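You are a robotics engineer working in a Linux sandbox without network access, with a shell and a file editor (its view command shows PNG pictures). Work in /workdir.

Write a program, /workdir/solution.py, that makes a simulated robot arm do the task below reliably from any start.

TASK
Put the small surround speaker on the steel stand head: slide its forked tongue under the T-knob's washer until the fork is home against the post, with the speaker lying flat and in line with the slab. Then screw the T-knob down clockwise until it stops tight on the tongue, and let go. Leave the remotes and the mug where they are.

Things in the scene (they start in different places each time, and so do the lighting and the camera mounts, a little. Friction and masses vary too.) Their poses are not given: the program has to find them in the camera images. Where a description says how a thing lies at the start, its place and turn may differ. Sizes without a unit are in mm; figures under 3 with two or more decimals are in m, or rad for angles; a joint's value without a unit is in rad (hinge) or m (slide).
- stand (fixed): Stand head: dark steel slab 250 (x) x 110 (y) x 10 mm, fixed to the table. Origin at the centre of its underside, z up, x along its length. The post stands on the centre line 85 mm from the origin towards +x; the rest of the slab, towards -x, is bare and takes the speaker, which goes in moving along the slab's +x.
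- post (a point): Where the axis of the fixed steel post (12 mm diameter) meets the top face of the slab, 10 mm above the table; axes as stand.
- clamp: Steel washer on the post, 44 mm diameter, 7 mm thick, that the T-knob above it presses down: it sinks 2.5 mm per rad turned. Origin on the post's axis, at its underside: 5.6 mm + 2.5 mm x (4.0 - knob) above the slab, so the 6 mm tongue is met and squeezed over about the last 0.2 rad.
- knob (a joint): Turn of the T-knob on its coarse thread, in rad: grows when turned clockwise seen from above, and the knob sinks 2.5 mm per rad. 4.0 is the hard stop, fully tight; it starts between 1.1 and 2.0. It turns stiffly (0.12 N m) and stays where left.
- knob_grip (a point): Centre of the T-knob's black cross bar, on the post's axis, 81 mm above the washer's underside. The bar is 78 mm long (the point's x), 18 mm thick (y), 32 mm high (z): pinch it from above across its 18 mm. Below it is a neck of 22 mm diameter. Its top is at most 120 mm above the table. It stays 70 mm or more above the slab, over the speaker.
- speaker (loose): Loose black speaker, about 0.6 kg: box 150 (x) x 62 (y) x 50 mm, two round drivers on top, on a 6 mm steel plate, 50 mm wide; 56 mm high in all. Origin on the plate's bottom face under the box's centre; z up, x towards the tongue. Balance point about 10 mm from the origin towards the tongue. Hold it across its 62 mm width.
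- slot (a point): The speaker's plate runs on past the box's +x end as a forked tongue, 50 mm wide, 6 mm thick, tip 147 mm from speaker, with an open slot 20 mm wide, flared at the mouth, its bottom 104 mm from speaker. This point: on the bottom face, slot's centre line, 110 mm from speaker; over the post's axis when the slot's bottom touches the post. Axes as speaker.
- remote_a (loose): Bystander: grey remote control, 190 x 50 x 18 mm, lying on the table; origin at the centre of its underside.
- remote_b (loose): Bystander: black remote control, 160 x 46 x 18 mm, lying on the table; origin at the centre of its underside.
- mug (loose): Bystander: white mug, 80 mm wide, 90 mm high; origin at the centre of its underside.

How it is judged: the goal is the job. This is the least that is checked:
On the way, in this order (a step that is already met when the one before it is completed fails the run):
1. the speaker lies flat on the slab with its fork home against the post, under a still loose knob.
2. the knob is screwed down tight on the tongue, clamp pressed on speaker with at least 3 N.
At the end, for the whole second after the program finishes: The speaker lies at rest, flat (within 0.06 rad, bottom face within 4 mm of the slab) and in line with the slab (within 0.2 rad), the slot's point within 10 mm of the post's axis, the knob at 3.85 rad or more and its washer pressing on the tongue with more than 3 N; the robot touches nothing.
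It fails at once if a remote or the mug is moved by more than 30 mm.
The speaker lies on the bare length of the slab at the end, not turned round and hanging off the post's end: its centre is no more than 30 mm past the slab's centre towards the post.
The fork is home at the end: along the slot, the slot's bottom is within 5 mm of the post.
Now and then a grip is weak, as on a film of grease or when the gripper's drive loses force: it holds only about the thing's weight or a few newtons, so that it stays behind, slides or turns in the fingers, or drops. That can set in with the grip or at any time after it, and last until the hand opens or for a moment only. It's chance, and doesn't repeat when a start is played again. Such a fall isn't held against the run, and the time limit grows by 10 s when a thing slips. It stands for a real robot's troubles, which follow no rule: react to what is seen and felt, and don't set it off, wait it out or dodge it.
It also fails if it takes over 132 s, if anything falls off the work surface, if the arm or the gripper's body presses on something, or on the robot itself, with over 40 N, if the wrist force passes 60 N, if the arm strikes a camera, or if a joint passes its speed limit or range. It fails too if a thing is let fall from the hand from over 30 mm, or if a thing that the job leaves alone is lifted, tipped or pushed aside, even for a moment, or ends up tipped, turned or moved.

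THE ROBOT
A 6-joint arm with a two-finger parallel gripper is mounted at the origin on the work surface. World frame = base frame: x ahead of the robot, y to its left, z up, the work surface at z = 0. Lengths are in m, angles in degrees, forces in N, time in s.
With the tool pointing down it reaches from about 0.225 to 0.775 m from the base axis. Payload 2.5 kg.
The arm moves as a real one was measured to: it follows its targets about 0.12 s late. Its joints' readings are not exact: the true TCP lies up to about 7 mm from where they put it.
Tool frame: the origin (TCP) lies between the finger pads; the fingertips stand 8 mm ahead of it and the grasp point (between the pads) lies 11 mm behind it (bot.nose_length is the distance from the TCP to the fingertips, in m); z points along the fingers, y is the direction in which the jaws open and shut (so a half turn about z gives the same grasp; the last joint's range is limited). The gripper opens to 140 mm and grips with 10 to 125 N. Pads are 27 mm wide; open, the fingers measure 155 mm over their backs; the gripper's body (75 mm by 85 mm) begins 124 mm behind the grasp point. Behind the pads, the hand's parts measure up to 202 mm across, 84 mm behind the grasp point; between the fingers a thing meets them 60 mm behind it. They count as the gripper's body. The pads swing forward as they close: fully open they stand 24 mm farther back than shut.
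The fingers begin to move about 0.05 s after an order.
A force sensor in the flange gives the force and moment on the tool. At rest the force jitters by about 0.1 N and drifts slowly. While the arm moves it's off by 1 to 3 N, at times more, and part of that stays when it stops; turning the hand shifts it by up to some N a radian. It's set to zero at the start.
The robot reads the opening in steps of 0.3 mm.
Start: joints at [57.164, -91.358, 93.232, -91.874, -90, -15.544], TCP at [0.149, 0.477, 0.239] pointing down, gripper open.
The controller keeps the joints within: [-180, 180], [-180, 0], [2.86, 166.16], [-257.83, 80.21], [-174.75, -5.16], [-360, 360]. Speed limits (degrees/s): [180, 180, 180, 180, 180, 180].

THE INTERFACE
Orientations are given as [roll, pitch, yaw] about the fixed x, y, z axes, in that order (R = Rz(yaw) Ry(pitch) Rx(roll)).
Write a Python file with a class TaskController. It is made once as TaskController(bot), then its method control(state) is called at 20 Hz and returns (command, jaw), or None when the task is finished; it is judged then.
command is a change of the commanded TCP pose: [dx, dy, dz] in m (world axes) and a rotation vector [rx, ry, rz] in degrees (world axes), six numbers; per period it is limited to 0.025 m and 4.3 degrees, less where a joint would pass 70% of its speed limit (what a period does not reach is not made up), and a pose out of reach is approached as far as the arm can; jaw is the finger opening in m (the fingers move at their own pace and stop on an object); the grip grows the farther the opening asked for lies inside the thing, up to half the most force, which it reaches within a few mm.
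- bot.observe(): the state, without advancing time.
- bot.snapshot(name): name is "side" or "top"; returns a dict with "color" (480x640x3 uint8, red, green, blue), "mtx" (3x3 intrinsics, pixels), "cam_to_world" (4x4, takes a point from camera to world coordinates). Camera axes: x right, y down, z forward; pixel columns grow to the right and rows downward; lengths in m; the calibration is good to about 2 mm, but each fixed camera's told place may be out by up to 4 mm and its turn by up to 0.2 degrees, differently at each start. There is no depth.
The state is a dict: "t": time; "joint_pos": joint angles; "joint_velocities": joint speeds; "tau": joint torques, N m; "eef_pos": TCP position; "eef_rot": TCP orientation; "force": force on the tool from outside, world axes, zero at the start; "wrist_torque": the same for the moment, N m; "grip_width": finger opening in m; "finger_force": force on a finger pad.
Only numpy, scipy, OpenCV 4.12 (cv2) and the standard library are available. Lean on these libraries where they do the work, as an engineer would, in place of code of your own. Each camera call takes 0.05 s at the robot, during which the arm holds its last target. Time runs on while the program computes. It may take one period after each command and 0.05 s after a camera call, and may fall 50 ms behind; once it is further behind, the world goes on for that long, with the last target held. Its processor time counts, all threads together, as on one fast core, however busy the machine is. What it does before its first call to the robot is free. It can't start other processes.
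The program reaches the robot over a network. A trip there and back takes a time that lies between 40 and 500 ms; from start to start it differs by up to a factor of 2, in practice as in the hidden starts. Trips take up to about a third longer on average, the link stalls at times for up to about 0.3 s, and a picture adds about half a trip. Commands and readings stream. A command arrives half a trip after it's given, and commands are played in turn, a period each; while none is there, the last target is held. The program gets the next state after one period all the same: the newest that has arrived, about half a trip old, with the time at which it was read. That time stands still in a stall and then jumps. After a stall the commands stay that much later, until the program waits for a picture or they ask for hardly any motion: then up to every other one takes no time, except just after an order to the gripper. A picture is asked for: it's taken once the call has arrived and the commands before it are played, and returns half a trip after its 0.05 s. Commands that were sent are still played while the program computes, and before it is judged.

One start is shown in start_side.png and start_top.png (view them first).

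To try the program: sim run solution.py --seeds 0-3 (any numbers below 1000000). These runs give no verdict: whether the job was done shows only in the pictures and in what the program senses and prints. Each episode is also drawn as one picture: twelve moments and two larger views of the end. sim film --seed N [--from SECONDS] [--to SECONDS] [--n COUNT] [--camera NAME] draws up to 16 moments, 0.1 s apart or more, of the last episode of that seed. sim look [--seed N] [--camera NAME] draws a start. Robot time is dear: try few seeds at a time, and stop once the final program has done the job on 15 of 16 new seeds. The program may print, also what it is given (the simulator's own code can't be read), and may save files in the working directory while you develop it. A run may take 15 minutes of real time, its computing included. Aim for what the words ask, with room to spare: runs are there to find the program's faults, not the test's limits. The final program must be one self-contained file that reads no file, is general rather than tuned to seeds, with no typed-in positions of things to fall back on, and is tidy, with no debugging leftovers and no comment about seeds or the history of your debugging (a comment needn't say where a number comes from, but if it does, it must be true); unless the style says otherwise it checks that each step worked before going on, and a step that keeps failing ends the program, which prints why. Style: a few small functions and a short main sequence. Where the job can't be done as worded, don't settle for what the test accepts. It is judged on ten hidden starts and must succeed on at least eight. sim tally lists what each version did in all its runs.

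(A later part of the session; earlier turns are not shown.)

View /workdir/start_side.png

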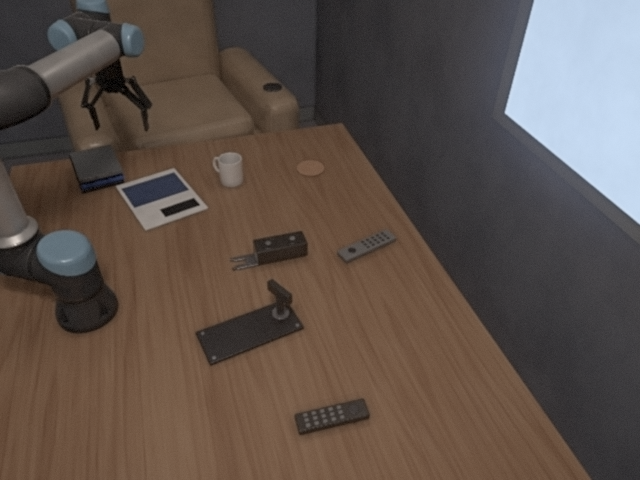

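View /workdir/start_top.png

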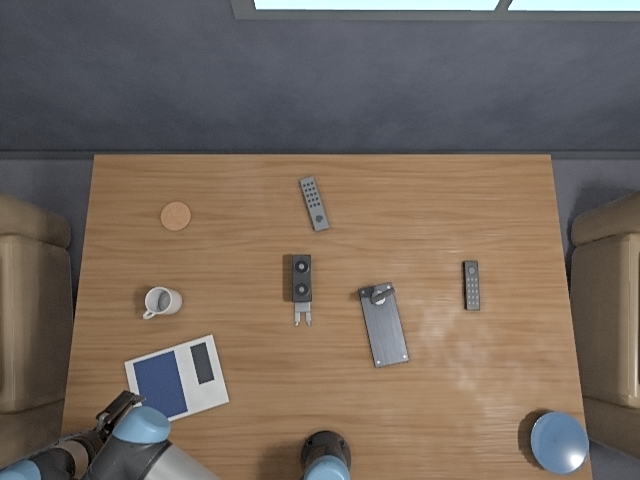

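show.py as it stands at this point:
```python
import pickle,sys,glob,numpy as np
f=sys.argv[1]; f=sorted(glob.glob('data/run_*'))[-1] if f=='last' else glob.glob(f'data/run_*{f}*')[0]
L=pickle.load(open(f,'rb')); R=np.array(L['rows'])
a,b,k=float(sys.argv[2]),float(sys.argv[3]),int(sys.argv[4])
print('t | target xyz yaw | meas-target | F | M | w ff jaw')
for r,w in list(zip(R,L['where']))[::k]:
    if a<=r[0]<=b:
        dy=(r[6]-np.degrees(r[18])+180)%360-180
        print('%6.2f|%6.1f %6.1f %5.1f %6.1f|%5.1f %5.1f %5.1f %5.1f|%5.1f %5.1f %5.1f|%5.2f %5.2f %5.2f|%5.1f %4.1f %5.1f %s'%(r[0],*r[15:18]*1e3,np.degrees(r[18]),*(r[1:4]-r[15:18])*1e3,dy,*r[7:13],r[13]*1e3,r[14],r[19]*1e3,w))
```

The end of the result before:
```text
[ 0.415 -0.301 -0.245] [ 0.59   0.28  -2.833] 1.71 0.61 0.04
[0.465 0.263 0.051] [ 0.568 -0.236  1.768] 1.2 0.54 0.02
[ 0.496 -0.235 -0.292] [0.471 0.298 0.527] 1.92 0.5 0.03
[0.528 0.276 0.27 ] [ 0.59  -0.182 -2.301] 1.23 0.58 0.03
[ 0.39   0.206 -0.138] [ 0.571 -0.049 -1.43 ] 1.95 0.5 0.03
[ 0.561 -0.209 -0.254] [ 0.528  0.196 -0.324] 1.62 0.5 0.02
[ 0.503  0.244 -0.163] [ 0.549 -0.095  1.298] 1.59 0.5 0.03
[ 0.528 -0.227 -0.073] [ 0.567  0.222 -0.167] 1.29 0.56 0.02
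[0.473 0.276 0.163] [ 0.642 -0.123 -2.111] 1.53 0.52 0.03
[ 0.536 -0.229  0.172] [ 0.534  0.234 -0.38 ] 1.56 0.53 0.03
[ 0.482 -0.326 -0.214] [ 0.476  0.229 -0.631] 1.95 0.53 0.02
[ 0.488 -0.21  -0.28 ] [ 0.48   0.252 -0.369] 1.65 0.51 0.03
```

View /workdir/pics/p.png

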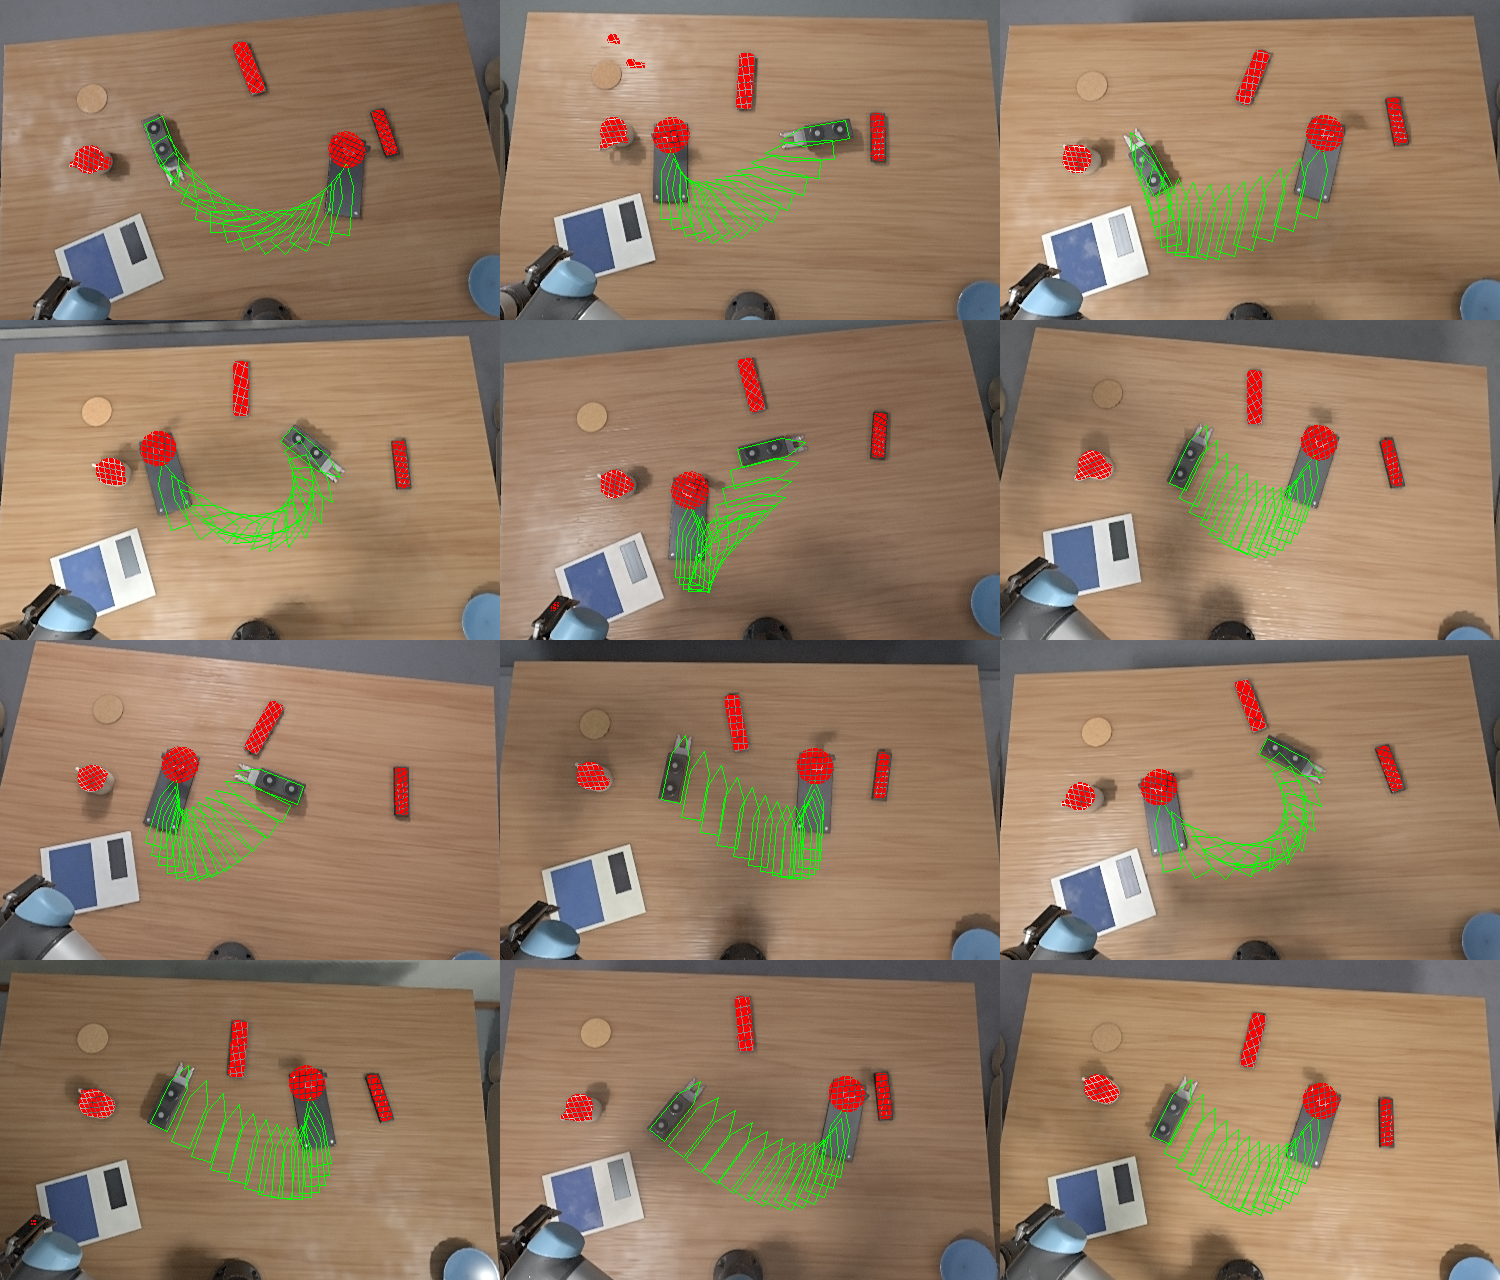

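```bash
cd /workdir; cat solution.py logtail.py > dbg.py; sim run dbg.py --seeds 0-1
```

```text
seed 0: ran (58.9 s, 1.04 s of it while the program computed)
  peaks (forces smoothed over 0.04 s; joint_speed as a share of its limit): {'wrist_N': 48.63, 'joint_speed': 0.41}
  printed:
    /workdir/data/run_1799219521.056.pkl
    t=19.7 seat [-107.6    0.6   -7.9] offset [0. 0. 0.] knob 1.92 score 1.41
    t=36.8 seat [-26.1   0.1 -14.4] offset [ 0.  -0.5  7.9] knob 1.92 score 1.11
    the post was not felt
    t=57.4 seat [-25.8   0.  -11.4] offset [ 0.  -0.5  7.9] knob 3.88 score 1.15
    done: the fork is home and the knob is tight
seed 1: ran (64.36 s, 1.27 s of it while the program computed)
  peaks (forces smoothed over 0.04 s; joint_speed as a share of its limit): {'wrist_N': 33.1, 'joint_speed': 0.43}
  printed:
    /workdir/data/run_1799219521.235.pkl
    t=22.8 seat [-102.4    5.     1.1] offset [0. 0. 0.] knob 1.23 score 1.47
    t=37.8 seat [-24.7  -0.3   4.4] offset [ 0.  -5.  -1.1] knob 1.23 score 1.22
    t=62.9 seat [-24.8  -0.4  -0.5] offset [ 0.  -4.7 -5.5] knob 3.90 score 1.24
    done: the fork is home and the knob is tight
seed 0 drawn, picture: /workdir/pics/film_15_0.png
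seed 1 drawn, picture: /workdir/pics/film_15_1.png
2 run
```

```bash
cd /workdir; python3 show.py 521.056 9.5 14.5 3; python3 show.py 521.056 23.5 32.5 4;  python3 show.py 521.056 40 53 3
```

```bash
cd /workdir; python3 show.py 521.235 28 34 4;  python3 show.py 521.235 42 59 4
```

View /workdir/pics/film_15_0.png

```text
t | target xyz yaw | meas-target | F | M | w ff jaw
  9.60| 295.5   69.9  66.0  -16.8| -3.2  87.7  -0.3   7.5|  7.9  -9.6  -5.5|-0.30 -0.19 -0.10| 59.7 64.7  48.0 seat_speaker/put_on_slab/carry/follow/step
  9.76| 300.1   46.4  66.0  -16.8| -9.8  86.1  -0.3   3.8|  7.0  -9.2  -6.7|-0.30 -0.18 -0.11| 59.7 64.7  48.0 seat_speaker/put_on_slab/carry/follow/step
  9.92| 305.9   23.1  66.0  -16.8|-15.1  84.2  -0.3   0.9|  6.6  -9.0  -6.9|-0.32 -0.23 -0.11| 59.7 64.7  48.0 seat_speaker/put_on_slab/carry/follow/step
 10.07| 312.7    0.1  66.0  -16.8|-19.4  83.4  -0.3   0.1|  7.0  -9.0  -7.6|-0.32 -0.22 -0.11| 59.7 64.7  48.0 seat_speaker/put_on_slab/carry/follow/step
 10.22| 320.2  -22.6  66.0  -16.8|-23.0  82.6  -0.3   0.0|  5.7  -9.6  -7.2|-0.34 -0.23 -0.11| 59.7 64.7  48.0 seat_speaker/put_on_slab/carry/follow/step
 10.37| 328.5  -45.1  66.0  -16.8|-26.1  81.8  -0.3  -0.0|  6.3 -10.3  -7.2|-0.32 -0.21 -0.10| 59.7 64.7  48.0 seat_speaker/put_on_slab/carry/follow/step
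 10.52| 337.3  -67.4  66.0  -16.8|-28.7  81.0  -0.3  -0.0|  6.4  -9.9  -7.1|-0.32 -0.21 -0.10| 59.7 64.7  48.0 seat_speaker/put_on_slab/carry/follow/step
 10.65| 346.6  -89.5  66.0  -16.8|-31.8  82.8  -0.3  -0.0|  7.3 -10.3  -6.1|-0.33 -0.23 -0.10| 59.7 64.7  48.0 seat_speaker/put_on_slab/carry/follow/step
 10.79| 356.4 -111.4  66.0  -16.8|-34.3  83.2  -0.3  -0.0|  5.1 -11.0  -6.5|-0.33 -0.22 -0.11| 59.7 64.7  48.0 seat_speaker/put_on_slab/carry/follow/step
 10.97| 366.7 -133.1  66.0  -16.8|-34.2  77.5  -0.3  -0.0|  6.9 -10.4  -6.9|-0.32 -0.24 -0.11| 59.7 64.7  48.0 seat_speaker/put_on_slab/carry/follow/step
 11.10| 377.3 -154.6  66.0  -16.8|-37.3  80.6  -0.3  -0.0|  6.4 -11.0  -7.5|-0.34 -0.22 -0.11| 59.7 64.7  48.0 seat_speaker/put_on_slab/carry/follow/step
 11.22| 388.2 -175.9  66.0  -16.8|-40.9  84.7  -0.3  -0.0|  5.2  -8.9  -8.7|-0.33 -0.21 -0.10| 59.7 64.7  48.0 seat_speaker/put_on_slab/carry/follow/step
 11.41| 398.8 -195.9  66.0  -16.8|-38.8  76.9  -0.3  -0.0|  7.2 -10.7  -8.2|-0.32 -0.24 -0.10| 59.7 64.7  48.0 seat_speaker/put_on_slab/carry/follow/step
 11.55| 404.5 -206.5  66.0  -16.8|-34.8  67.0  -0.3  -0.0|  6.5  -9.3  -7.2|-0.31 -0.23 -0.10| 59.7 64.7  48.0 seat_speaker/put_on_slab/carry/follow/step
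 11.71| 405.1 -207.6  66.0  -16.8|-24.1  45.5  -0.3  -0.0|  6.9  -9.9  -6.5|-0.32 -0.26 -0.11| 59.7 64.7  48.0 seat_speaker/put_on_slab/settle/wait/step
 11.86| 405.1 -207.6  66.0  -16.8|-13.1  24.3  -0.3  -0.0|  6.0 -10.4  -6.5|-0.41 -0.29 -0.10| 59.7 64.7  48.0 seat_speaker/put_on_slab/settle/wait/step
 12.03| 405.1 -207.6  66.0  -16.8| -3.7   6.6  -0.4  -0.0|  6.9 -11.6  -7.7|-0.53 -0.33 -0.11| 59.7 64.7  48.0 seat_speaker/put_on_slab/settle/wait/step
 12.14| 405.1 -207.6  66.0  -16.8| -1.0   1.5  -0.5  -0.0|  7.2 -10.3  -7.1|-0.46 -0.32 -0.10| 59.7 64.7  48.0 seat_speaker/put_on_slab/settle/wait/step
 12.31| 405.1 -207.6  66.0  -16.8| -0.4   0.4  -0.5  -0.0|  6.2  -9.2  -6.9|-0.31 -0.24 -0.10| 59.7 64.7  48.0 seat_speaker/put_on_slab/settle/wait/step
 12.46| 405.1 -207.6  66.0  -16.8| -0.3   0.4  -0.5  -0.0|  6.0  -9.0  -7.2|-0.31 -0.24 -0.10| 59.7 64.7  61.0 seat_speaker/put_on_slab/set_down/wait/step
 12.62| 405.1 -207.6  64.8  -16.8| -0.3   0.4   0.8  -0.0|  6.6  -9.2  -6.8|-0.30 -0.23 -0.10| 59.7 64.7  61.0 seat_speaker/put_on_slab/set_down/move_z/follow/step
 12.78| 405.1 -207.6  61.1  -16.8| -0.4   0.3   4.4  -0.0|  6.0  -9.1  -6.8|-0.30 -0.20 -0.10| 60.9 25.8  61.0 seat_speaker/put_on_slab/set_down/move_z/follow/step
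 12.91| 405.1 -207.6  57.4  -16.8| -0.4   0.3   8.1  -0.0|  6.4  -9.3  -7.0|-0.29 -0.24 -0.10| 61.2 22.0  61.0 seat_speaker/put_on_slab/set_down/move_z/follow/step
 13.05| 405.1 -207.6  53.7  -16.8| -0.3   0.3  11.2  -0.0|  6.8  -9.5  -6.5|-0.31 -0.26 -0.10| 61.2 22.0  61.0 seat_speaker/put_on_slab/set_down/move_z/follow/step
 13.22| 405.1 -207.6  50.0  -16.8| -0.3   0.3  12.1  -0.0|  6.6  -9.9  -6.4|-0.32 -0.25 -0.11| 61.2 22.0  61.0 seat_speaker/put_on_slab/set_down/move_z/follow/step
 13.36| 405.1 -207.6  46.4  -16.8| -0.3   0.3  12.5  -0.0|  6.2  -9.9  -6.5|-0.32 -0.23 -0.10| 61.2 22.0  61.0 seat_speaker/put_on_slab/set_down/move_z/follow/step
 13.45| 405.1 -207.6  42.7  -16.8| -0.3   0.4  13.9  -0.0|  5.5  -9.0  -6.0|-0.30 -0.22 -0.09| 61.2 22.0  61.0 seat_speaker/put_on_slab/set_down/move_z/follow/step
 13.60| 405.1 -207.6  39.4  -16.8| -0.4   0.4  13.5  -0.0|  6.5 -10.0  -6.7|-0.32 -0.25 -0.10| 61.2 22.0  61.0 seat_speaker/put_on_slab/set_down/move_z/follow/step
 13.81| 405.1 -207.6  38.8  -16.8| -0.4   0.4   9.0  -0.0|  6.4  -9.9  -6.4|-0.31 -0.26 -0.11| 61.2 22.0  61.0 seat_speaker/put_on_slab/set_down/move_z/follow/step
 13.95| 405.1 -207.6  38.2  -16.8| -0.2   0.3   6.3  -0.0|  5.5  -8.3   6.2| 0.36 -0.02 -0.13| 61.2 23.0  61.0 seat_speaker/put_on_slab/set_down/move_z/follow/step
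 14.10| 405.1 -207.6  40.1  -16.8|  0.7  -0.5   1.8   0.0|  8.9 -10.0  11.6|-0.30 -0.81 -0.11| 61.2 23.3  61.0 seat_speaker/put_on_slab/set_down/move_z/follow/step
 14.25| 405.1 -207.6  42.8  -16.8|  1.2  -0.9  -1.8   0.0| -2.1  -2.4  44.3| 2.62  2.43 -0.03| 61.2 25.5  61.0 seat_speaker/put_on_slab/set_down/move_z/follow/step
 14.43| 405.1 -207.6  43.8  -16.8|  1.5  -1.2  -2.9   0.0| -2.5  -2.3  48.2| 2.65  2.55 -0.04| 61.2 25.8  95.0 seat_speaker/open/wait/step
t | target xyz yaw | meas-target | F | M | w ff jaw
 23.68| 402.6 -206.8  34.0  -16.8|  0.1  -0.1  65.8  -0.0|  4.1  -9.4   0.9|-0.30 -0.21 -0.10| 95.1  0.0  95.0 seat_speaker/slide_home/travel/settle/wait/step
 23.88| 402.6 -206.8  34.0  -16.8|  0.1  -0.1  36.2  -0.0|  6.9  -9.7  -0.2|-0.31 -0.23 -0.11| 95.1  0.0  95.0 seat_speaker/slide_home/travel/settle/wait/step
 24.06| 402.6 -206.8  34.0  -16.8| -0.0   0.0  12.6  -0.0|  6.3  -9.8  -1.9|-0.34 -0.23 -0.11| 95.1  0.0  95.0 seat_speaker/slide_home/travel/settle/wait/step
 24.06| 402.6 -206.8  34.0  -16.8| -0.0   0.0  12.6  -0.0|  6.3  -9.8  -1.9|-0.34 -0.23 -0.11| 95.1  0.0  95.0 seat_speaker/slide_home/travel/settle/wait/step
 24.49| 402.6 -206.8  34.0  -16.8| -0.0   0.0   0.0  -0.0|  7.3 -10.3   0.5|-0.33 -0.23 -0.12| 95.1  0.0  95.0 seat_speaker/slide_home/travel/settle/wait/step
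 24.62| 402.6 -206.8  34.0  -16.8|  0.0   0.0   0.0  -0.0|  7.4 -10.4   0.6|-0.32 -0.25 -0.11| 95.1  0.0  61.0 seat_speaker/slide_home/grip/wait/step
 24.88| 402.6 -206.8  34.0  -16.8| -0.0   0.0  -0.0  -0.0|  7.2 -10.2   0.8|-0.33 -0.24 -0.11| 94.1  0.0  61.0 seat_speaker/slide_home/grip/wait/step
 25.07| 402.6 -206.8  34.0  -16.8|  0.1   0.1   0.1   0.0|  6.4  -9.7   2.7| 0.04 -0.15 -0.11| 61.5 15.5  61.0 seat_speaker/slide_home/grip/wait/step
 25.28| 402.6 -207.0  34.0  -16.6|  0.1   0.2   0.1  -0.1|  6.6 -10.1   2.1|-0.07 -0.25 -0.07| 61.5 15.6  61.0 seat_speaker/slide_home/follow/step
 25.47| 403.7 -207.7  34.0  -16.3| -1.0   0.9   0.1  -0.5|  6.7  -9.8   1.9|-0.07 -0.24 -0.07| 61.5 15.6  61.0 seat_speaker/slide_home/follow/step
 25.68| 408.4 -209.1  34.0  -16.3| -5.7   2.3   0.1  -0.4|  7.0  -9.4   1.6| 0.02 -0.36 -0.14| 61.5 15.6  61.0 seat_speaker/slide_home/follow/step
 25.78| 413.2 -210.6  34.0  -16.3|-10.6   3.6   0.1  -0.2|  7.2  -8.2   2.4| 0.22 -0.36 -0.12| 61.5 15.7  61.0 seat_speaker/slide_home/follow/step
 26.04| 418.0 -212.0  34.0  -16.3|-12.3   3.8  -0.0  -0.0|  5.6  -9.6   0.9|-0.08  0.07 -0.09| 61.5 15.6  61.0 seat_speaker/slide_home/follow/step
 26.27| 422.8 -213.5  34.0  -16.3|-14.5   4.5  -0.1  -0.0|  4.9  -9.6  -0.7|-0.10  0.17 -0.09| 61.5 15.7  61.0 seat_speaker/slide_home/follow/step
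 26.46| 427.6 -214.9  34.0  -16.3|-15.0   4.6  -0.1  -0.0|  4.9  -9.7  -0.7|-0.14  0.13 -0.10| 61.5 15.7  61.0 seat_speaker/slide_home/follow/step
 26.68| 432.3 -216.3  34.0  -16.3|-14.4   4.4  -0.1  -0.0|  4.7  -9.1  -1.3|-0.13  0.13 -0.09| 61.5 15.7  61.0 seat_speaker/slide_home/follow/step
 26.87| 437.1 -217.8  34.0  -16.3|-14.8   4.5  -0.1  -0.0|  4.3  -9.8  -1.3|-0.14  0.12 -0.09| 61.5 15.7  61.0 seat_speaker/slide_home/follow/step
 26.92| 441.9 -219.2  34.0  -16.3|-18.4   5.6  -0.1  -0.0|  5.1  -9.5  -1.4|-0.12  0.12 -0.09| 61.5 15.7  61.0 seat_speaker/slide_home/follow/step
 27.26| 446.7 -220.7  34.0  -16.3|-15.0   4.6  -0.1  -0.0|  6.4  -8.9  -1.8|-0.13  0.03 -0.10| 61.5 15.7  61.0 seat_speaker/slide_home/follow/step
 27.44| 451.5 -222.1  34.0  -16.3|-16.6   5.1  -0.1  -0.0|  5.3  -9.1  -0.6|-0.11  0.11 -0.09| 61.5 15.7  61.0 seat_speaker/slide_home/follow/step
 27.68| 456.3 -223.5  34.0  -16.3|-15.8   4.8  -0.1  -0.0|  4.9  -9.3  -2.0|-0.12  0.12 -0.09| 61.5 15.7  61.0 seat_speaker/slide_home/follow/step
 27.87| 461.0 -225.0  34.0  -16.3|-16.2   5.0  -0.1  -0.0|  4.8  -9.6  -0.9|-0.11  0.12 -0.09| 61.5 15.7  61.0 seat_speaker/slide_home/follow/step
 28.07| 465.8 -226.4  34.0  -16.3|-16.0   4.9  -0.1  -0.0|  5.2  -9.3  -0.2|-0.11  0.11 -0.09| 61.5 15.6  61.0 seat_speaker/slide_home/follow/step
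 28.29| 470.6 -227.9  34.0  -16.3|-15.6   4.8  -0.1  -0.0|  5.1  -8.8  -0.7|-0.11  0.12 -0.09| 61.5 15.6  61.0 seat_speaker/slide_home/follow/step
 28.42| 475.4 -229.3  34.0  -16.3|-17.4   5.3  -0.1  -0.0|  4.9  -9.1  -0.3|-0.12  0.10 -0.09| 61.5 15.6  61.0 seat_speaker/slide_home/follow/step
 28.68| 477.8 -230.0  34.0  -16.3|-13.7   4.2  -0.1  -0.0|  5.9  -8.9  -0.7|-0.10  0.09 -0.09| 61.5 15.6  61.0 seat_speaker/slide_home/follow/step
 28.88| 478.7 -230.3  34.0  -16.3| -9.9   3.1  -0.1  -0.0|  4.5  -9.4  -0.7|-0.11  0.16 -0.08| 61.5 15.6  61.0 seat_speaker/slide_home/follow/step
 29.07| 479.6 -230.6  34.0  -16.3| -7.1   2.2  -0.1  -0.0|  5.5  -9.7  -0.8|-0.13  0.11 -0.10| 61.5 15.6  61.0 seat_speaker/slide_home/follow/step
 29.29| 480.5 -230.8  34.0  -16.3| -3.5   1.1  -0.1  -0.0|  5.6  -9.9  -1.4|-0.16  0.07 -0.10| 61.5 15.6  61.0 seat_speaker/slide_home/follow/step
 29.49| 481.5 -231.1  34.0  -16.3| -3.1   1.0  -0.1  -0.0|  5.3  -9.1  -1.1|-0.15  0.10 -0.10| 61.5 15.6  61.0 seat_speaker/slide_home/follow/step
 29.62| 482.4 -231.4  34.0  -16.3| -3.5   1.2  -0.2  -0.0|  4.7  -9.1  -1.7|-0.14  0.12 -0.10| 61.5 15.6  61.0 seat_speaker/slide_home/follow/step
 29.84| 483.3 -231.7  34.0  -16.3| -3.4   1.1  -0.2  -0.0|  5.4  -9.4  -1.3|-0.13  0.11 -0.10| 61.5 15.6  61.0 seat_speaker/slide_home/follow/step
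 30.06| 484.2 -232.0  34.0  -16.3| -3.3   1.1  -0.1  -0.0|  5.5  -9.0  -0.9|-0.15  0.10 -0.10| 61.5 15.6  61.0 seat_speaker/slide_home/follow/step
 30.15| 484.5 -232.0  34.0  -16.3| -3.1   1.0  -0.1  -0.0|  5.2  -9.3  -0.8|-0.13  0.10 -0.10| 61.5 15.6  61.0 seat_speaker/slide_home/wait/step
 30.48| 484.5 -232.0  34.0  -16.3| -1.6   0.6  -0.1  -0.0|  5.7  -9.3  -1.4|-0.13  0.08 -0.10| 61.5 15.6  61.0 seat_speaker/slide_home/wait/step
 30.68| 484.5 -232.0  34.0  -16.3| -0.6   0.3  -0.1  -0.0|  5.3  -9.0   0.3|-0.04  0.17 -0.10| 61.5 15.7  61.0 seat_speaker/slide_home/wait/step
 30.85| 484.5 -232.0  34.0  -16.3| -0.2   0.2  -0.1  -0.0|  5.8  -8.7   0.4|-0.02  0.17 -0.10| 61.5 15.7  61.0 seat_speaker/slide_home/wait/step
 31.02| 484.5 -232.0  34.0  -16.3| -0.2   0.1  -0.1  -0.0|  5.4  -9.0   0.3|-0.02  0.19 -0.11| 61.5 15.7  61.0 seat_speaker/slide_home/wait/step
 31.29| 484.5 -232.0  34.0  -16.3| -0.2   0.2  -0.1   0.0|  5.2  -8.8   0.4|-0.02  0.19 -0.10| 61.5 15.7  95.0 seat_speaker/open/wait/step
 31.48| 484.5 -232.0  34.0  -16.3| -0.2   0.1  -0.1  -0.0|  5.5  -8.8   0.6|-0.02  0.19 -0.10| 61.5 15.7  95.0 seat_speaker/open/wait/step
 31.64| 484.5 -232.0  34.0  -16.3| -0.2   0.1  -0.1  -0.0|  7.1  -8.5  -0.1|-0.14 -0.33 -0.10| 62.5  0.0  95.0 seat_speaker/open/wait/step
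 31.79| 484.5 -232.0  38.3  -16.3|  0.0   0.0  -4.3  -0.0|  6.8  -9.5   0.2|-0.31 -0.24 -0.11| 94.6  0.0  95.0 seat_speaker/_l2/look/travel/move_z/follow/step
 32.08| 484.5 -232.0  64.1  -16.3|  0.0   0.0 -30.0  -0.0|  7.2  -9.5   0.5|-0.31 -0.24 -0.11| 95.1  0.0  95.0 seat_speaker/_l2/look/travel/move_z/follow/step
 32.28| 484.5 -232.0 108.5  -16.3| -0.0   0.0 -74.4  -0.0|  7.4  -9.5   0.0|-0.31 -0.25 -0.11| 95.1  0.0  95.0 seat_speaker/_l2/look/travel/move_z/follow/step
 32.49| 484.5 -232.0 145.7  -16.3| -0.2   0.1 -103.1  -0.0|  6.6  -8.5  -1.2|-0.32 -0.20 -0.10| 95.1  0.0  95.0 seat_speaker/_l2/look/travel/move_z/follow/step
t | target xyz yaw | meas-target | F | M | w ff jaw
 40.10| 577.4 -260.0 156.4   53.7| 18.6  78.6   9.6  -5.3|  2.2  -2.1  -0.3|-0.14 -0.13 -0.02| 56.1  0.0  56.0 clamp_speaker/tighten/travel/move_z/follow/step
 40.24| 577.4 -260.0 141.8   53.7| 10.2  38.1  21.0  -2.6|  2.1  -2.1   0.8|-0.17 -0.09 -0.02| 56.1  0.0  56.0 clamp_speaker/tighten/travel/move_z/follow/step
 40.40| 577.4 -260.0 120.0   53.7|  3.0  10.6  40.8  -0.8|  1.9  -1.2   0.4|-0.13 -0.04 -0.02| 56.1  0.0  56.0 clamp_speaker/tighten/travel/move_z/follow/step
 40.52| 577.4 -260.0 105.4   53.7|  0.5   1.9  54.4  -0.2|  2.5  -1.3   0.8|-0.09 -0.05 -0.02| 56.1  0.0  56.0 clamp_speaker/tighten/travel/move_z/follow/step
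 40.70| 577.4 -260.0 101.8   53.7|  0.2  -0.0  48.8  -0.0|  2.4  -1.7   1.2|-0.01 -0.07 -0.01| 56.1  0.0  56.0 clamp_speaker/tighten/travel/settle/wait/step
 40.85| 577.4 -260.0 101.8   53.7|  0.2  -0.1  30.5  -0.0|  1.7  -0.2   0.6| 0.01 -0.07 -0.02| 56.1  0.0  56.0 clamp_speaker/tighten/travel/settle/wait/step
 41.00| 577.4 -260.0 101.8   53.7| -0.0   0.1  11.4  -0.0|  2.0  -1.0  -0.6|-0.01 -0.08 -0.01| 56.1  0.0  56.0 clamp_speaker/tighten/travel/settle/wait/step
 41.15| 577.4 -260.0 101.8   53.7| -0.1   0.1   1.7  -0.0|  2.5  -0.6  -0.2|-0.02 -0.11 -0.02| 56.1  0.0  56.0 clamp_speaker/tighten/travel/settle/wait/step
 41.31| 577.4 -260.0 101.8   53.7| -0.0   0.1   0.1  -0.0|  3.2  -0.6  -0.3|-0.01 -0.10 -0.02| 56.1  0.0  56.0 clamp_speaker/tighten/travel/settle/wait/step
 41.46| 577.4 -260.0 101.8   53.7|  0.0   0.0   0.0  -0.0|  3.1  -0.8  -0.5|-0.01 -0.12 -0.02| 56.1  0.0  54.2 clamp_speaker/tighten/centre_on_bar/step
 41.61| 577.4 -260.0 101.8   53.7| -0.0   0.0  -0.0  -0.0|  3.2  -0.5  -0.1|-0.01 -0.11 -0.02| 56.1  0.0  52.4 clamp_speaker/tighten/centre_on_bar/step
 41.75| 577.4 -260.0 101.8   53.7|  0.0   0.0   0.0  -0.0|  3.0  -0.4  -0.4|-0.01 -0.11 -0.02| 55.8  0.0  50.6 clamp_speaker/tighten/centre_on_bar/step
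 41.84| 577.4 -260.0 101.8   53.7|  0.0   0.0   0.0  -0.0|  2.9  -0.5  -0.3|-0.02 -0.10 -0.02| 54.8  0.0  48.8 clamp_speaker/tighten/centre_on_bar/step
 42.04| 577.4 -260.0 101.8   53.7| -0.0   0.0   0.0  -0.0|  3.3  -0.6  -0.5|-0.01 -0.10 -0.02| 52.5  0.0  47.0 clamp_speaker/tighten/centre_on_bar/step
 42.17| 577.4 -260.0 101.8   53.7|  0.0   0.0   0.0  -0.0|  3.2  -0.7  -0.2|-0.01 -0.10 -0.02| 50.7  0.0  45.2 clamp_speaker/tighten/centre_on_bar/step
 42.33| 577.4 -260.0 101.8   53.7| -0.0   0.0  -0.0  -0.0|  3.3  -0.7  -0.1|-0.01 -0.10 -0.02| 49.0  0.0  43.4 clamp_speaker/tighten/centre_on_bar/step
 42.48| 577.4 -260.0 101.8   53.7|  0.0   0.1  -0.0  -0.0|  3.3  -0.9  -0.4|-0.01 -0.11 -0.02| 47.2  0.0  41.6 clamp_speaker/tighten/centre_on_bar/step
 42.65| 577.4 -260.0 101.8   53.7| -0.0   0.0   0.0  -0.0|  2.9  -1.0  -0.3|-0.01 -0.11 -0.02| 44.9  0.0  39.8 clamp_speaker/tighten/centre_on_bar/step
 42.78| 577.4 -260.0 101.8   53.7|  0.0   0.0   0.0  -0.0|  3.2  -0.6  -0.2|-0.01 -0.11 -0.02| 43.4  0.0  38.0 clamp_speaker/tighten/centre_on_bar/step
 42.95| 577.4 -260.0 101.8   53.7| -0.0   0.0   0.0  -0.0|  3.3  -0.6   0.3|-0.01 -0.11 -0.02| 41.6  0.0  36.2 clamp_speaker/tighten/centre_on_bar/step
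 43.08| 577.4 -260.0 101.8   53.7|  0.0   0.0   0.0  -0.0|  3.3  -0.7  -0.2|-0.01 -0.10 -0.02| 40.0  0.0  34.4 clamp_speaker/tighten/centre_on_bar/step
 43.23| 577.4 -260.0 101.8   53.7| -0.0   0.0   0.0  -0.0|  3.0  -0.5  -0.2|-0.01 -0.11 -0.02| 38.0  0.0  32.6 clamp_speaker/tighten/centre_on_bar/step
 43.41| 577.4 -260.0 101.8   53.7| -0.0   0.0   0.0  -0.0|  2.9  -0.3  -0.6|-0.01 -0.11 -0.02| 36.0  0.0  30.8 clamp_speaker/tighten/centre_on_bar/step
 43.55| 577.4 -260.0 101.8   53.7|  0.0   0.0   0.0  -0.0|  3.1  -0.7  -0.3|-0.00 -0.11 -0.02| 34.4  0.0  29.0 clamp_speaker/tighten/centre_on_bar/step
 43.70| 577.4 -260.0 101.8   53.7| -0.0  -0.0  -0.0  -0.0|  2.9  -0.5  -0.2|-0.01 -0.10 -0.02| 32.6  0.0  27.2 clamp_speaker/tighten/centre_on_bar/step
 43.83| 577.4 -260.0 101.8   53.7|  0.0   0.0   0.0  -0.0|  3.3  -0.3   0.1|-0.01 -0.10 -0.02| 30.9  0.0  25.4 clamp_speaker/tighten/centre_on_bar/step
 43.96| 577.4 -260.0 101.8   53.7|  0.0   0.0   0.0  -0.0|  3.1  -0.6  -0.3|-0.01 -0.10 -0.02| 29.3  0.0  23.6 clamp_speaker/tighten/centre_on_bar/step
 44.14| 577.4 -260.0 101.8   53.7|  0.0   0.0   0.0  -0.0|  3.0  -0.4  -0.1|-0.01 -0.10 -0.02| 27.3  0.0  21.8 clamp_speaker/tighten/centre_on_bar/step
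 44.24| 577.4 -260.0 101.8   53.7| -0.0   0.0   0.0  -0.0|  2.9  -0.9   0.1|-0.01 -0.11 -0.02| 26.5  0.0  20.0 clamp_speaker/tighten/centre_on_bar/step
 44.39| 577.4 -260.0 101.8   53.7| -0.1   0.1   0.1  -0.0|  1.2   0.4   1.0| 0.34  0.51 -0.05| 24.7  1.0  18.2 clamp_speaker/tighten/centre_on_bar/step
 44.56| 576.6 -259.4 101.8   53.7|  0.5  -0.4   0.1  -0.0| -1.5   2.0   4.7| 0.86  1.44 -0.07| 22.7  2.5  23.2 clamp_speaker/tighten/centre_on_bar/follow/step
 44.75| 575.3 -258.5 101.8   53.7|  1.7  -1.3   0.2  -0.0| -4.9   3.9   6.6| 1.40  2.31 -0.09| 20.4  3.9  23.2 clamp_speaker/tighten/centre_on_bar/follow/step
 44.88| 575.3 -258.5 101.8   53.7|  1.6  -1.1   0.3   0.0| -5.5   4.6   8.3| 1.74  2.83 -0.11| 19.1  5.0  15.0 clamp_speaker/tighten/grip/wait/step
 45.02| 575.3 -258.5 101.8   53.7|  1.5  -1.1   0.2   0.0| -0.2   1.7   0.8| 0.76  1.03 -0.06| 22.4  1.9  15.0 clamp_speaker/tighten/grip/wait/step
 45.20| 575.3 -258.5 101.8   53.7|  0.8  -0.6   0.1  -0.0|  2.9  -1.4  -0.5|-0.02 -0.09 -0.01| 23.2  0.0  15.0 clamp_speaker/tighten/grip/wait/step
 45.28| 575.3 -258.5 101.8   53.7|  0.1  -0.1   0.1  -0.0| -4.8   2.9  15.4| 1.36  2.79 -0.21| 16.8 25.4  15.0 clamp_speaker/tighten/grip/wait/step
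 45.43| 575.2 -258.5 101.8   53.5| -0.2   0.2   0.3   0.2| -2.0   1.4   5.3| 0.91  1.48 -0.16| 16.3 35.4  15.0 clamp_speaker/tighten/step
 45.56| 575.2 -258.5 101.7   52.0| -0.2   0.2   0.3   1.7| -1.7   1.6   5.6| 0.91  1.47 -0.15| 16.3 35.4  15.0 clamp_speaker/tighten/step
 45.78| 575.2 -258.5 101.6   48.9| -0.2   0.2   0.5   4.8| -1.7   1.7   5.5| 0.91  1.47 -0.16| 16.3 35.4  15.0 clamp_speaker/tighten/step
 45.96| 575.2 -258.5 101.4   44.4| -0.2   0.2   0.6   9.3| -1.2   1.7   5.1| 0.91  1.48 -0.15| 16.3 35.4  15.0 clamp_speaker/tighten/step
 46.08| 575.2 -258.5 101.2   39.7| -0.2   0.2   0.8  13.5| -1.8   1.2   6.2| 0.95  1.53  0.10| 16.3 35.3  15.0 clamp_speaker/tighten/step
 46.23| 575.2 -258.5 101.1   34.9| -0.2   0.2   1.0  16.5| -1.6   1.1   6.2| 0.88  1.51  0.10| 16.3 35.3  15.0 clamp_speaker/tighten/step
 46.39| 575.1 -258.5 100.9   30.2| -0.2   0.2   1.0  17.5| -1.7   1.1   5.6| 0.83  1.54  0.11| 16.3 35.3  15.0 clamp_speaker/tighten/step
 46.52| 575.1 -258.5 100.7   25.5| -0.2   0.1   1.0  18.2|  0.1   1.0   4.9| 0.79  1.54  0.09| 16.3 35.3  15.0 clamp_speaker/tighten/step
 46.67| 575.1 -258.5 100.5   20.7| -0.3   0.1   1.0  18.5| -0.5   0.7   6.0| 0.76  1.57  0.09| 16.3 35.3  15.0 clamp_speaker/tighten/step
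 46.84| 575.1 -258.5 100.3   16.0| -0.3   0.1   1.0  17.7|  0.6   0.2   5.7| 0.72  1.61  0.08| 16.3 35.3  15.0 clamp_speaker/tighten/step
 46.95| 575.1 -258.5 100.1   11.3| -0.3   0.1   1.0  19.0|  0.5  -0.2   4.9| 0.70  1.65  0.09| 16.3 35.3  15.0 clamp_speaker/tighten/step
 47.10| 575.1 -258.5  99.9    6.6| -0.3   0.1   1.0  19.0|  0.8  -0.7   6.5| 0.70  1.70  0.07| 16.3 35.3  15.0 clamp_speaker/tighten/step
 47.31| 575.1 -258.5  99.7    1.8| -0.4   0.1   0.9  17.2|  1.5  -2.0   6.2| 0.66  1.81  0.07| 16.3 35.3  15.0 clamp_speaker/tighten/step
 47.36| 575.1 -258.5  99.5   -2.9| -0.4   0.1   1.0  20.3|  1.3  -2.5   5.9| 0.65  1.82  0.06| 16.3 35.3  15.0 clamp_speaker/tighten/step
 47.57| 575.1 -258.5  99.3   -7.6| -0.4   0.1   0.9  18.5|  1.4  -2.7   5.5| 0.65  1.90  0.05| 16.3 35.3  15.0 clamp_speaker/tighten/step
 47.74| 575.1 -258.5  99.1  -12.3| -0.5   0.1   0.9  17.7|  0.9  -3.7   6.2| 0.64  1.99  0.05| 16.3 35.4  15.0 clamp_speaker/tighten/step
 47.89| 575.1 -258.5  98.9  -17.1| -0.5   0.1   0.9  17.7|  2.9  -3.9   5.9| 0.64  2.01  0.03| 16.3 35.4  15.0 clamp_speaker/tighten/step
 48.01| 575.1 -258.5  98.7  -21.8| -0.5   0.2   0.9  18.7|  1.4  -5.1   5.9| 0.62  2.05  0.02| 16.3 35.4  15.0 clamp_speaker/tighten/step
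 48.14| 575.1 -258.5  98.5  -26.5| -0.5   0.2   1.0  19.3|  0.5  -6.0   5.6| 0.62  2.08  0.03| 16.3 35.4  15.0 clamp_speaker/tighten/step
 48.30| 575.1 -258.5  98.4  -31.3| -0.5   0.2   0.9  19.0|  1.1  -6.9   6.1| 0.60  2.05  0.02| 16.3 35.4  15.0 clamp_speaker/tighten/step
 48.50| 575.1 -258.5  98.2  -36.0| -0.5   0.3   0.8  17.4|  0.8  -7.8   6.3| 0.59  2.04  0.01| 16.3 35.4  15.0 clamp_speaker/tighten/step
 48.65| 575.1 -258.6  98.0  -40.7| -0.5   0.3   0.8  17.4|  1.3  -8.7   5.6| 0.59  2.04  0.00| 16.3 35.4  15.0 clamp_speaker/tighten/step
 48.77| 575.1 -258.6  97.8  -44.7| -0.5   0.3   0.8  17.4|  1.0  -8.5   5.0| 0.61  2.08  0.00| 16.3 35.5  15.0 clamp_speaker/tighten/step
 48.94| 575.1 -258.7  97.7  -47.8| -0.5   0.4   0.7  15.3|  0.8  -9.3   4.9| 0.62  2.10 -0.00| 16.3 35.5  15.0 clamp_speaker/tighten/step
 49.09| 575.1 -258.7  97.6  -50.3| -0.5   0.4   0.6  13.1| -0.2 -10.9   6.1| 0.60  2.14 -0.02| 16.3 35.5  15.0 clamp_speaker/tighten/step
 49.23| 575.1 -258.8  97.5  -52.3| -0.5   0.5   0.5  11.0| -0.9  -8.9   5.5| 0.69  2.19 -0.01| 16.3 35.5  15.0 clamp_speaker/tighten/step
 49.40| 575.1 -258.8  97.5  -53.8| -0.6   0.5   0.3   8.2| -0.7 -11.0   5.9| 0.73  2.24 -0.03| 16.3 35.5  15.0 clamp_speaker/tighten/step
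 49.52| 575.1 -258.9  97.4  -55.1| -0.5   0.6   0.3   6.9| -1.2 -10.9   5.8| 0.74  2.19 -0.03| 16.3 35.5  15.0 clamp_speaker/tighten/step
 49.64| 575.1 -258.9  97.4  -56.1| -0.5   0.6   0.2   6.0| -1.3 -11.0   5.0| 0.76  2.19 -0.03| 16.3 35.5  15.0 clamp_speaker/tighten/step
 49.82| 575.1 -259.0  97.4  -57.1| -0.5   0.7   0.2   4.8| -1.2 -11.0   5.9| 0.84  2.18 -0.03| 16.3 35.5  15.0 clamp_speaker/tighten/step
 50.00| 575.1 -259.1  97.3  -58.2| -0.5   0.7   0.1   4.0| -1.2 -11.2   5.8| 0.92  2.19 -0.04| 16.3 35.5  15.0 clamp_speaker/tighten/step
 50.15| 575.0 -259.1  97.3  -59.2| -0.5   0.8   0.1   3.8| -1.5 -10.5   5.6| 1.07  2.22 -0.03| 16.3 35.5  15.0 clamp_speaker/tighten/step
 50.21| 575.0 -259.2  97.3  -60.2| -0.5   0.8   0.1   4.5| -1.7 -10.2   5.9| 1.12  2.24 -0.02| 16.3 35.5  15.0 clamp_speaker/tighten/step
 50.39| 575.0 -259.3  97.2  -61.3| -0.5   0.8   0.1   4.2| -1.7  -9.6   5.6| 1.30  2.30  0.06| 16.3 35.5  15.0 clamp_speaker/tighten/step
 50.58| 575.0 -259.3  97.2  -62.3| -0.5   0.9   0.1   3.9| -2.2  -9.4   6.0| 1.41  2.40  0.26| 16.3 35.6  15.0 clamp_speaker/tighten/step
 50.73| 575.0 -259.4  97.2  -63.3| -0.5   0.9   0.1   4.0| -2.8  -9.6   6.7| 1.49  2.48  0.41| 16.3 35.7  15.0 clamp_speaker/tighten/step
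 50.85| 574.9 -259.4  97.1  -64.4| -0.5   0.9   0.1   4.2| -3.1  -9.3   6.8| 1.57  2.53  0.53| 16.3 35.7  15.0 clamp_speaker/tighten/step
 51.05| 574.9 -259.5  97.1  -65.4| -0.4   1.0   0.1   3.9| -3.3  -9.5   7.6| 1.69  2.61  0.71| 16.3 35.9  15.0 clamp_speaker/tighten/step
 51.11| 574.9 -259.5  97.1  -62.6| -0.4   1.0   0.1   0.8| -3.4 -10.0   6.7| 1.70  2.62  0.77| 16.3 36.0  15.0 clamp_speaker/tighten/follow/step
 51.33| 574.9 -259.5  97.1  -59.8| -0.4   1.0   0.1  -3.4| -3.3  -8.9   7.5| 1.81  2.57  0.96| 16.3 36.9  15.0 clamp_speaker/tighten/follow/step
 51.49| 574.9 -259.5  97.1  -59.8| -0.4   0.9   0.1  -4.6| -2.8  -8.2   7.5| 1.90  2.52  1.10| 16.3 38.2  56.0 clamp_speaker/open/wait/step
 51.60| 574.9 -259.5  97.1  -59.8| -0.4   0.9   0.1  -5.1| -2.5  -8.8   7.7| 1.93  2.48  1.15| 16.3 38.9  56.0 clamp_speaker/open/wait/step
 51.78| 574.9 -259.5  97.1  -59.8| -0.4   0.8   0.0  -2.5| -1.4  -8.9   6.8| 1.79  2.02  0.14| 16.3 35.7  56.0 clamp_speaker/open/wait/step
 51.95| 574.9 -259.5  97.1  -59.8|  0.0   0.2   0.1  -0.3|  2.8 -15.8  -0.5|-0.53 -0.10 -0.15| 34.4  0.0  56.0 clamp_speaker/open/wait/step
 52.10| 574.9 -259.5 105.0  -59.8|  0.0   0.0  -7.8  -0.0|  3.3 -15.5  -0.7|-0.52 -0.09 -0.15| 56.1  0.0  56.0 clamp_speaker/_l2/look/travel/move_z/follow/step
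 52.25| 574.9 -259.5 124.6  -59.8|  0.0   0.0 -27.5  -0.0|  2.8 -15.9  -0.7|-0.52 -0.09 -0.15| 56.1  0.0  56.0 clamp_speaker/_l2/look/travel/move_z/follow/step
 52.40| 574.9 -259.5 146.9  -59.8|  0.0   0.0 -49.7  -0.0|  2.9 -15.5  -0.7|-0.52 -0.09 -0.16| 56.1  0.0  56.0 clamp_speaker/_l2/look/travel/move_z/follow/step
 52.56| 574.9 -259.5 158.7  -59.8| -0.1   0.1 -60.1  -0.0|  3.6 -15.9  -1.0|-0.50 -0.11 -0.15| 56.1  0.0  56.0 clamp_speaker/_l2/look/travel/move_z/follow/step
 52.67| 576.4 -254.1 160.4  -59.8| -1.7  -5.3 -55.5  -0.0|  4.4 -14.8  -2.1|-0.51 -0.13 -0.16| 56.1  0.0  56.0 clamp_speaker/_l2/look/travel/follow/step
 52.85| 582.5 -232.5 162.1  -59.8| -7.5 -27.0 -33.7  -0.0|  4.5 -14.8   0.1|-0.50 -0.11 -0.15| 56.1  0.0  56.0 clamp_speaker/_l2/look/travel/follow/step
 52.96| 591.3 -194.2 165.0  -59.8|-16.2 -65.3 -21.2   0.0|  3.4 -15.7   1.3|-0.50 -0.11 -0.15| 56.1  0.0  56.0 clamp_speaker/_l2/look/travel/follow/step
```

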